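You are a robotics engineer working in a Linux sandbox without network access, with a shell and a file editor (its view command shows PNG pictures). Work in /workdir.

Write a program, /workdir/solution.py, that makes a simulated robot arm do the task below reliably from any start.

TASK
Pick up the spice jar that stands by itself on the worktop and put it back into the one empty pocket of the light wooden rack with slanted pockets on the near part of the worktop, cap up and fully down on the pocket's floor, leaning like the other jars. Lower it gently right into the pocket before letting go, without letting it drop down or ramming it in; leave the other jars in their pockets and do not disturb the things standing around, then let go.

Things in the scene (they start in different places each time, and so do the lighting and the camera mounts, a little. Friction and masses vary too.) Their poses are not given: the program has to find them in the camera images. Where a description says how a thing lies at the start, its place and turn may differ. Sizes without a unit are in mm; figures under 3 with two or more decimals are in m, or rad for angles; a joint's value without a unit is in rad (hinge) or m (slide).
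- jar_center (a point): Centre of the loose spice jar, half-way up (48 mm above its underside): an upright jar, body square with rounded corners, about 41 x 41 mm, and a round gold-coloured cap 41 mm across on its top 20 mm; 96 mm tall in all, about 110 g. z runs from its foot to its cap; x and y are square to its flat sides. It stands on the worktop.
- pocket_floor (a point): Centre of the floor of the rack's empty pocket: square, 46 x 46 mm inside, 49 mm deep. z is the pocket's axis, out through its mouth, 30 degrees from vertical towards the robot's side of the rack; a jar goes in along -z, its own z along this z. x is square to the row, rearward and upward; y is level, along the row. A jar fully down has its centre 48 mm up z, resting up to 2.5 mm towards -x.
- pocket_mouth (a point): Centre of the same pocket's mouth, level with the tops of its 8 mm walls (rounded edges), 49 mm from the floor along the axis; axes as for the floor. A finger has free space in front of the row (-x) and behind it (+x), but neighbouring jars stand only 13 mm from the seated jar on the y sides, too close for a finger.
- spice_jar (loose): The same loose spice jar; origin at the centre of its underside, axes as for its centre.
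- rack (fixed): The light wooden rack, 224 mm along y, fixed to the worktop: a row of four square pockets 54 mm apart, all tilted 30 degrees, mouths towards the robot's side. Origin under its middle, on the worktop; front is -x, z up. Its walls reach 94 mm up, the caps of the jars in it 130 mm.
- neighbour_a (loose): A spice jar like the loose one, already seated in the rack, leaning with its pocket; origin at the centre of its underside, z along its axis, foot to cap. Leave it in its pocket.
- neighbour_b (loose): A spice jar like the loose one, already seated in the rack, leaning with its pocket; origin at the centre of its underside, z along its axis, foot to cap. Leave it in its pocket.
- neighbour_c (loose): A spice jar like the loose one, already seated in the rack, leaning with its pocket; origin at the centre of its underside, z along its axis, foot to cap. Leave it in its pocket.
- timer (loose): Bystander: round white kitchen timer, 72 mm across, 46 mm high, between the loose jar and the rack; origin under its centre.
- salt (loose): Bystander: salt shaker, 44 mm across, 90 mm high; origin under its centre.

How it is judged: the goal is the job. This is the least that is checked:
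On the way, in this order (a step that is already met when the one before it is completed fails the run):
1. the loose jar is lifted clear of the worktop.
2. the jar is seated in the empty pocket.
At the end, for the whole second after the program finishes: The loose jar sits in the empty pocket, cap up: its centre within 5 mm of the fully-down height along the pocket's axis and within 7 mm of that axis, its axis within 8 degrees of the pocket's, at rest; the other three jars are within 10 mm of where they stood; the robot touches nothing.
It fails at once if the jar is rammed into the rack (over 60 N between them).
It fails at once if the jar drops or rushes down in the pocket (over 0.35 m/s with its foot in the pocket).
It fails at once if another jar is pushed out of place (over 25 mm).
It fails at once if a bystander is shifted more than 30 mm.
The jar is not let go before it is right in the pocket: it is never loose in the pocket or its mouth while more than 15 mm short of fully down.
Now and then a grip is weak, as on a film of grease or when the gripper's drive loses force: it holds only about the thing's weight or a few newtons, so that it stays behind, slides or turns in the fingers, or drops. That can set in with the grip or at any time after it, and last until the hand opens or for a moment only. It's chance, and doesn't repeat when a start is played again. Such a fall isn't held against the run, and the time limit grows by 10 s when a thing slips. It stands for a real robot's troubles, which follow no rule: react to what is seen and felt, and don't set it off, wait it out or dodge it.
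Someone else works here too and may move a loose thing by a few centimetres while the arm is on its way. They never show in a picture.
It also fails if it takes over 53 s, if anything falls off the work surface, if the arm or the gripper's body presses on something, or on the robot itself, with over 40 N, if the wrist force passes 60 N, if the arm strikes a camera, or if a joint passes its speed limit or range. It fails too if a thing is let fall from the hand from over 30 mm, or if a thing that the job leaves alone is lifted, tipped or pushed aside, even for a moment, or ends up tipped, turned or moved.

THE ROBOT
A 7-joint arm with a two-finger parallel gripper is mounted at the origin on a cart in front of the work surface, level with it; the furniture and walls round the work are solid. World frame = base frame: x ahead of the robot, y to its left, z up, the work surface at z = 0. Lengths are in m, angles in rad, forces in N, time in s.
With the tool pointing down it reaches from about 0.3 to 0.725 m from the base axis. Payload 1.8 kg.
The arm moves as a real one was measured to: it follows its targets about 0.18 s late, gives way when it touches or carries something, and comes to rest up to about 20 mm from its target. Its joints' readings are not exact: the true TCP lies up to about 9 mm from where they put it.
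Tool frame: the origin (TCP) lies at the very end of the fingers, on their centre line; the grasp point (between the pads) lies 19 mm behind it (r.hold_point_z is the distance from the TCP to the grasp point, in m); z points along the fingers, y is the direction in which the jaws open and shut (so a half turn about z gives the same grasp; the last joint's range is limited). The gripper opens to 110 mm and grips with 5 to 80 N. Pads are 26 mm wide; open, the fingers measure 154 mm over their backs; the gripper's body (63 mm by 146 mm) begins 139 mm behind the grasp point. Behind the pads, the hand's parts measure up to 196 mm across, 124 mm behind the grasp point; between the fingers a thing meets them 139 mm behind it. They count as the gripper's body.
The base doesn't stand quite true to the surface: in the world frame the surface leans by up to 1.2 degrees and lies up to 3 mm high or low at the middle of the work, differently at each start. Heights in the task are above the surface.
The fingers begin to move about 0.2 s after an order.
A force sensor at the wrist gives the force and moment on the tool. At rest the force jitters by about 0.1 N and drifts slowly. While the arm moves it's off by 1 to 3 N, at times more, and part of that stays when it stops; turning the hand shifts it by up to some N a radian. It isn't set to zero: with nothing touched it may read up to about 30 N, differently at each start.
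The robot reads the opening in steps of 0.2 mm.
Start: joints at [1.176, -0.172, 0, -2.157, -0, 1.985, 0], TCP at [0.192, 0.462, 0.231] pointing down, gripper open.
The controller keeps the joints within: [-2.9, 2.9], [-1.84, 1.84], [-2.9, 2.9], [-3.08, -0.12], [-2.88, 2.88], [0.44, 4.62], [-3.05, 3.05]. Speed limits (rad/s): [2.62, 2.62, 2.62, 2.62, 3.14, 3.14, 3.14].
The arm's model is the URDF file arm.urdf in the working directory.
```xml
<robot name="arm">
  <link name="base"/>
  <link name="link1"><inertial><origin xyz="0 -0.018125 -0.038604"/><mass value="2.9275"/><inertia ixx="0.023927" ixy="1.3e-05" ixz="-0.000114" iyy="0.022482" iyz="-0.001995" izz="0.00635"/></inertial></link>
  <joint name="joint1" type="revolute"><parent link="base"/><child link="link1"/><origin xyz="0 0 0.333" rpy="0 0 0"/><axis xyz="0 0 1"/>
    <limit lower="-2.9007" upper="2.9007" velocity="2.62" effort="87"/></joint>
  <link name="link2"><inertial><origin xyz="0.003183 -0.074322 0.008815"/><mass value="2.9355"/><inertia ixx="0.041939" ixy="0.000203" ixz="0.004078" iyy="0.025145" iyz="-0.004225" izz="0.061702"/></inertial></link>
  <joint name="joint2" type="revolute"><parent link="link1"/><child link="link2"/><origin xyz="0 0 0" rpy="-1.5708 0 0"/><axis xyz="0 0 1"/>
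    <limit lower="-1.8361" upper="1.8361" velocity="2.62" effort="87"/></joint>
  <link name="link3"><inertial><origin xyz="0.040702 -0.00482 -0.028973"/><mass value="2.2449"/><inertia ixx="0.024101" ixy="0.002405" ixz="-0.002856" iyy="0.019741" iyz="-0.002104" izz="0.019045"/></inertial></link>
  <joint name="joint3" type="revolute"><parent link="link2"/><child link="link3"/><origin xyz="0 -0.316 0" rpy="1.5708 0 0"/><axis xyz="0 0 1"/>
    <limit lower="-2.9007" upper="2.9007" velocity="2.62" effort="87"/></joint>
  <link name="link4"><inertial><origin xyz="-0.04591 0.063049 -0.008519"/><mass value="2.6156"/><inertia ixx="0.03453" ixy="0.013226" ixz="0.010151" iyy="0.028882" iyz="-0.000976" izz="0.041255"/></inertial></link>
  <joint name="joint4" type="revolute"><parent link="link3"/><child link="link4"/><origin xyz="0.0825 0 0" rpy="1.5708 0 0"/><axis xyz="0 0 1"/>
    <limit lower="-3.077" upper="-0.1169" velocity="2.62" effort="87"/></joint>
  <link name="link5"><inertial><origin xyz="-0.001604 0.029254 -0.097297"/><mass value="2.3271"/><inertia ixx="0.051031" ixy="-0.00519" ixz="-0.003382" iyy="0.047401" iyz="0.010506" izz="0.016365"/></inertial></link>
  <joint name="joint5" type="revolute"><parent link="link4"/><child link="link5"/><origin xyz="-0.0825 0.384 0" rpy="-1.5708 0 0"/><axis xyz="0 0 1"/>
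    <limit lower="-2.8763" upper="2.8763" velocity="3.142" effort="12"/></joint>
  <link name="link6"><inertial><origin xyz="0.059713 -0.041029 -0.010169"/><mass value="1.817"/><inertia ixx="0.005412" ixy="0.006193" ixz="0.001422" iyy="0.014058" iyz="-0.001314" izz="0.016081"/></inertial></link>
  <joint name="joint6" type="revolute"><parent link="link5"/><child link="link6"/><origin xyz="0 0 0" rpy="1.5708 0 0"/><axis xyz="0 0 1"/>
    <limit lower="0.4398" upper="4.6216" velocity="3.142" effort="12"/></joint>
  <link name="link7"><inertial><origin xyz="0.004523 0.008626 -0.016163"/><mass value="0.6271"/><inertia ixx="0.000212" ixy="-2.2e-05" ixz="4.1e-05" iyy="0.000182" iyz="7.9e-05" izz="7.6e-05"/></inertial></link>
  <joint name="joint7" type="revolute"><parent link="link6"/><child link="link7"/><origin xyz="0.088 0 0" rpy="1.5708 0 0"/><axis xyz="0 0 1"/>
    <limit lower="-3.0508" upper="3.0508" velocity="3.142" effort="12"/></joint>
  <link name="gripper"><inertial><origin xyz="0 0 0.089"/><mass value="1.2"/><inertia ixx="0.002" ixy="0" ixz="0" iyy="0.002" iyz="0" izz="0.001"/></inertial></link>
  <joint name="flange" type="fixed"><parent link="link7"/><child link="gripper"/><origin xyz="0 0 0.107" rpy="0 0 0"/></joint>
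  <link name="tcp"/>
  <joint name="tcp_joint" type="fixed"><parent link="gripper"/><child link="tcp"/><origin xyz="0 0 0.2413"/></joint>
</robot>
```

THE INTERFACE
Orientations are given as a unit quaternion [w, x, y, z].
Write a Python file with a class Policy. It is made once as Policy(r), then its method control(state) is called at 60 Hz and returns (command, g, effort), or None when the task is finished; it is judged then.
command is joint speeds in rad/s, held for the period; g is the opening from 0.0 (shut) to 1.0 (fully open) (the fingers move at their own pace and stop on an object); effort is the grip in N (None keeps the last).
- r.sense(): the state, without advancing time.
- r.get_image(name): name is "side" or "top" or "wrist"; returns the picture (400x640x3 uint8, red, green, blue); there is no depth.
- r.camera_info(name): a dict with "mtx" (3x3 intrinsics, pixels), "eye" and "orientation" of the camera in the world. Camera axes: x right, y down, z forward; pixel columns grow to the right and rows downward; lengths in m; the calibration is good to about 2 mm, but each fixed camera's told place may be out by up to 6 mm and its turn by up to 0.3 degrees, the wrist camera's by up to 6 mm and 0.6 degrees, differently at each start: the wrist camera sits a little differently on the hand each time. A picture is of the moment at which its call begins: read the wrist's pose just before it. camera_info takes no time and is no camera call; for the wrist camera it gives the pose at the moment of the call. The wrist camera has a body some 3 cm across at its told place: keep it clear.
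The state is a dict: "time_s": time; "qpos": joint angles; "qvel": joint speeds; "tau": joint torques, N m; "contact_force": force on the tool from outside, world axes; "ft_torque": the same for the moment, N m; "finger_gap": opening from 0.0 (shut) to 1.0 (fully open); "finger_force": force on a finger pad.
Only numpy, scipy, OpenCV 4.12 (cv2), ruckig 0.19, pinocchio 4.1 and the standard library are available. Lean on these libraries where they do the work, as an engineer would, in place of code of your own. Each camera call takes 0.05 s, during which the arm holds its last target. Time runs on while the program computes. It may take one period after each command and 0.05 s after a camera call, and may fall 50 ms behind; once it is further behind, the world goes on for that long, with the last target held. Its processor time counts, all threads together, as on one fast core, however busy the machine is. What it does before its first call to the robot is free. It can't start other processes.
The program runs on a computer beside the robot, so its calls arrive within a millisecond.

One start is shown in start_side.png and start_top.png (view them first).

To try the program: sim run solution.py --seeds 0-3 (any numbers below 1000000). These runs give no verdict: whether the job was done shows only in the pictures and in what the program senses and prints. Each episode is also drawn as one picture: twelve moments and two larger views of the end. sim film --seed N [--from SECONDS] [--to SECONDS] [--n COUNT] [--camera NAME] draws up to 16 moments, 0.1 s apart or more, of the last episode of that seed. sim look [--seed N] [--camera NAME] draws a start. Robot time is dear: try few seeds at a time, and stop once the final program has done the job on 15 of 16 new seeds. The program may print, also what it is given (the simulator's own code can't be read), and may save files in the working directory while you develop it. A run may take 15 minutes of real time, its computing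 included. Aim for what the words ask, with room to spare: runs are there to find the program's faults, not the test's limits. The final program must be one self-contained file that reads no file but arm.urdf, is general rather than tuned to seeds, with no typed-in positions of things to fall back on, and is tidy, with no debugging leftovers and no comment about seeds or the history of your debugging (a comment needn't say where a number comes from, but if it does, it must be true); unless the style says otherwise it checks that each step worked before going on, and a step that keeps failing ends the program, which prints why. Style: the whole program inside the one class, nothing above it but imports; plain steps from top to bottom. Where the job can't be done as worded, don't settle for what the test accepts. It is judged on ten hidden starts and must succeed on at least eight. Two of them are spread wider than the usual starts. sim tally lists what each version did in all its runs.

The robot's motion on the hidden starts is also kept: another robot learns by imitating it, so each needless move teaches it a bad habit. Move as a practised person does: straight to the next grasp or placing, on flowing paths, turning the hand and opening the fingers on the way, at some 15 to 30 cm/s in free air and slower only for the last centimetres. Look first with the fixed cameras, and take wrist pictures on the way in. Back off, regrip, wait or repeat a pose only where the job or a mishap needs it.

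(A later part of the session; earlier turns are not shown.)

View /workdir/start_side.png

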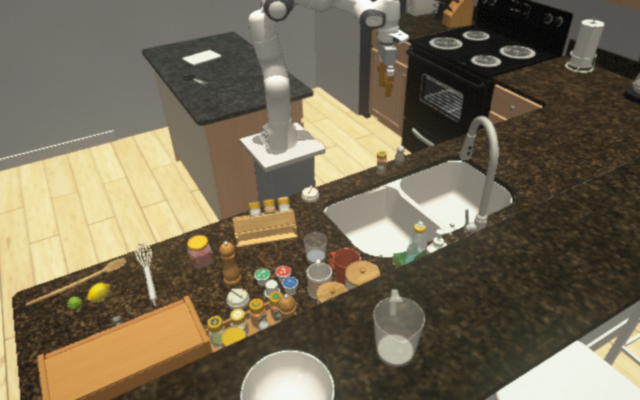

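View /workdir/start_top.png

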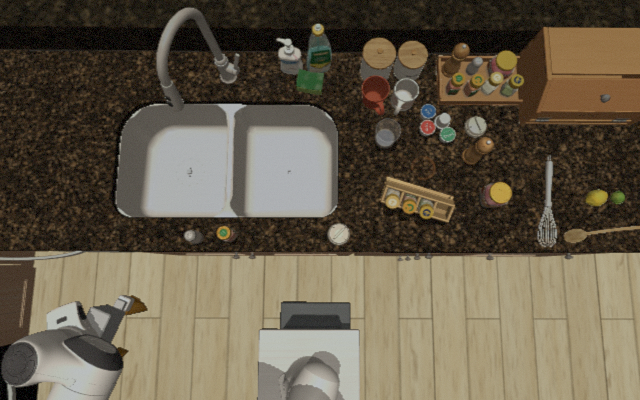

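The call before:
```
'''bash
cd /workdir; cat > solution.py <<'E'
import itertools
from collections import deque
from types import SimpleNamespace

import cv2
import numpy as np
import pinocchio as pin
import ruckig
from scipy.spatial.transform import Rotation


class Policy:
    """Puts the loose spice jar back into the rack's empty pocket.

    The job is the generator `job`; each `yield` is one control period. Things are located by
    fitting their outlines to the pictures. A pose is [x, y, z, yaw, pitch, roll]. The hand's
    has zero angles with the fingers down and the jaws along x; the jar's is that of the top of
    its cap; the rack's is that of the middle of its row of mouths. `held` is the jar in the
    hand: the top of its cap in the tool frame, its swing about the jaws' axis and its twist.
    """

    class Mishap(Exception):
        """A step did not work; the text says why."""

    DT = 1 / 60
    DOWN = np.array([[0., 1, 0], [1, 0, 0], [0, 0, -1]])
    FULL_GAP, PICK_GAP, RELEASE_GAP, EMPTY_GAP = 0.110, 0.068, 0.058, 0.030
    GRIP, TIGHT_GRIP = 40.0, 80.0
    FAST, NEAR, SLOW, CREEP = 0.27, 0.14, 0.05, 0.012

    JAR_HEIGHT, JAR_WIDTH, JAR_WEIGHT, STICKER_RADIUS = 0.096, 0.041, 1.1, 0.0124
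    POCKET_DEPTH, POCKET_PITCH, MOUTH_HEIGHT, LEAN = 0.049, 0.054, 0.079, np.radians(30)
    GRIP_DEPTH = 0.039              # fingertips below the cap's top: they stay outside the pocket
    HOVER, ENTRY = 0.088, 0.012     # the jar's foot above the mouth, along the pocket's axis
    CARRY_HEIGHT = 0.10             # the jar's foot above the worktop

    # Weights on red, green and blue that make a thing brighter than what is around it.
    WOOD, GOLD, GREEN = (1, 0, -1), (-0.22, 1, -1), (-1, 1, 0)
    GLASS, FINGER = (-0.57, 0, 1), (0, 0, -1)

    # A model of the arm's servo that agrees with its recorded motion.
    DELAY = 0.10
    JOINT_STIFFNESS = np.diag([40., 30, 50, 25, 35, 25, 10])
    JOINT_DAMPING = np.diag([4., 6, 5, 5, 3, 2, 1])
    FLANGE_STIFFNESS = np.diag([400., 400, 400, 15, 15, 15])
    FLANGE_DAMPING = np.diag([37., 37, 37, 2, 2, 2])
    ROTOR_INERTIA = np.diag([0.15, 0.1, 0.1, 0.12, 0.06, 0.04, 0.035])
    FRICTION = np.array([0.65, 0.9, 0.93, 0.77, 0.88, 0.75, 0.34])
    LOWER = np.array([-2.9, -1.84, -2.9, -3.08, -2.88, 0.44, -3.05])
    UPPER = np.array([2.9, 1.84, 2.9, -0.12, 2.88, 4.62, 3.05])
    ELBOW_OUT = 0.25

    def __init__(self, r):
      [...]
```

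View /workdir/m.png

```text
0 [ 3.9 -0.8  2.4] [ 0.602  -0.2441  0.079  -0.451 ] 0 [0.01 0.17 0.08 0.21] [0.4474 0.1141] [ 0.608  -0.6     0.0205 -2.3038  0.     -1.5708] 0.45 [0.114 0.244]
1 [0.7 0.6 3.6] [ 0.5274 -0.3749  0.079  -0.2193] 1 [0.1  0.01 0.16 0.21] [0.4397 0.0729] None 0.33 [0.107 0.268]
2 [3.2 4.1 1.9] [ 0.5902 -0.233   0.079  -0.0655] 2 [0.22 0.17 0.05 0.08] [0.4615 0.0982] None 0.28 [0.098 0.247]
3 [ 4.7 -0.5  0.7] [ 0.521  -0.2226  0.079  -0.4128] 0 [0.02 0.21 0.18 0.09] [0.4963 0.1631] None 0.38 [0.102 0.264]
4 [-3.3 -0.7 -0.4] [ 0.482  -0.3524  0.079  -0.3439] 3 [0.18 0.1  0.21 0.03] [0.4896 0.0393] None 0.3 [0.098 0.239]
5 [-0.5  0.2 -2.1] [ 0.5423 -0.2124  0.079  -0.4193] 2 [0.1  0.21 0.01 0.16] [ 0.445  -0.0238] None 0.35 [0.106 0.284]
6 [ 1.7 -1.5  3.1] [ 0.6028 -0.2795  0.079  -0.3023] 0 [0.01 0.2  0.09 0.16] [0.453  0.0935] None 0.31 [0.116 0.261]
7 [1.4 1.6 2.7] [ 0.488  -0.3731  0.079  -0.3568] 1 [0.22 0.03 0.19 0.1 ] [0.4377 0.0978] None 0.3 [0.102 0.264]
8 [2.3 2.2 2.5] [ 0.5321 -0.2913  0.079  -0.1397] 1 [0.09 0.03 0.15 0.22] [0.4422 0.1535] None 0.29 [0.109 0.246]
9 [ 0.6 -1.9  2.5] [ 0.4517 -0.3808  0.079  -0.1454] 0 [0.02 0.1  0.22 0.18] [0.5033 0.2007] None 0.35 [0.104 0.257]
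10 [ 3.7  4.1 -0.7] [ 0.5454 -0.3248  0.079  -0.396 ] 1 [0.08 0.02 0.16 0.19] [0.4603 0.2401] None 0.38 [0.136 0.333]
11 [ 5.2 -1.6 -0.3] [ 0.4989 -0.3378  0.079  -0.4411] 2 [0.19 0.08 0.01 0.22] [0.4601 0.2077] [ 0.6    -0.6     0.0205 -2.3038  0.     -1.5708] 0.42 [0.142 0.333]
512 0 [  0.  -8.  -3.  -2. -16.  11.]  0.84/127/21ms 0.92/188/8ms 0.99/158/9ms 0.99/218/9ms 0.99/224/9ms 1.00/221/9ms 1.00/222/9ms 0.98/223/9ms 
     0.68 0.67 0.73 0.76 0.77 0.74 0.84 0.85 0.86 0.86 0.84 0.78 0.76 [  0.   -0.5 -38.   14.3   0. ] 40.0 True [-1.2 -0.4 47.7]
6227 1 [  3.  -3.  -4.  -6. -27.  -5.]  0.90/129/21ms 0.96/171/9ms 0.96/204/10ms 0.98/246/11ms 0.98/253/10ms 0.98/261/11ms 0.98/265/10ms 
     0.75 0.70 0.75 0.66 0.82 0.82 0.72 0.79 0.78 0.70 0.62 0.63 0.68 [  0.4  -0.1 -35.9  21.2   0. ] 40.0 True [-2.2 -1.6 47.3]
15492 2 [ 12.  -7.   4.   2.  -8. -14.]  0.81/85/21ms 0.97/148/10ms 0.99/189/10ms 0.97/199/10ms 0.98/210/10ms 
     0.83 0.78 0.79 0.75 0.72 0.68 0.64 [  1.9  -0.5 -38.8  -8.    0. ] 40.0 False [-5.6 -3.2 48.2]
3038 3 [  7.  -8.  -5.   2. -10.   7.]  0.70/58/20ms 0.83/118/10ms 0.85/124/11ms 0.84/123/10ms 0.84/113/8ms 0.88/116/9ms 0.87/104/9ms 
     0.82 0.80 0.78 0.85 0.84 0.79 0.67 0.66 0.75 0.84 0.75 [  0.4  -0.3 -39.5  10.9   0. ] 40.0 True [-1.2 -0.5 47.3]
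6911 0 [  1.  -4.   3.  -1.   4. -12.]  0.99/190/15ms 0.92/194/6ms 0.96/174/6ms 0.98/215/6ms 0.98/217/6ms 0.99/218/7ms 0.98/213/6ms 0.98/220/6ms 
     0.85 0.84 0.75 0.76 0.84 0.82 0.81 0.82 0.81 0.84 0.81 0.75 0.75 [  0.7  -0.6 -39.    3.1   0. ] 80.0 True [-1.9 -1.3 47.2]
3689 1 [  1.  -8.  -4.  -8. -21.   2.]  0.95/141/23ms 0.98/168/10ms 0.99/202/10ms 0.98/240/11ms 0.97/250/11ms 0.96/260/11ms 0.96/260/10ms 
     0.83 0.82 0.78 0.73 0.81 0.84 0.82 0.82 0.71 0.68 0.64 0.76 0.74 [  1.9  -0.7 -39.1   7.5   0. ] 40.0 True [-1.4 -1.6 48. ]
262 1 [  5.  -4.   1.  -2. -11. -12.]  0.84/117/14ms 0.93/166/6ms 0.92/196/6ms 0.94/236/6ms 0.94/252/6ms 0.94/254/6ms 0.95/259/7ms 
     0.85 0.77 0.85 0.72 0.79 0.80 0.73 0.79 0.68 0.69 0.66 0.78 0.75 [  2.   -0.3 -38.1  -3.5   0. ] 40.0 True [-1.5 -2.1 46. ]
6876 0 [ -5.  -9.   2.   3.   2. -16.]  0.94/187/15ms 0.93/176/6ms 0.95/205/6ms 0.96/209/6ms 0.98/212/6ms 0.96/207/6ms 0.97/214/6ms 
     0.76 0.74 0.76 0.77 0.83 0.78 0.75 0.79 0.76 0.83 0.85 0.85 0.85 0.77 0.75 [  1.   -0.3 -38.8   2.    0. ] 40.0 True [-2.3 -1.2 49.1]
```

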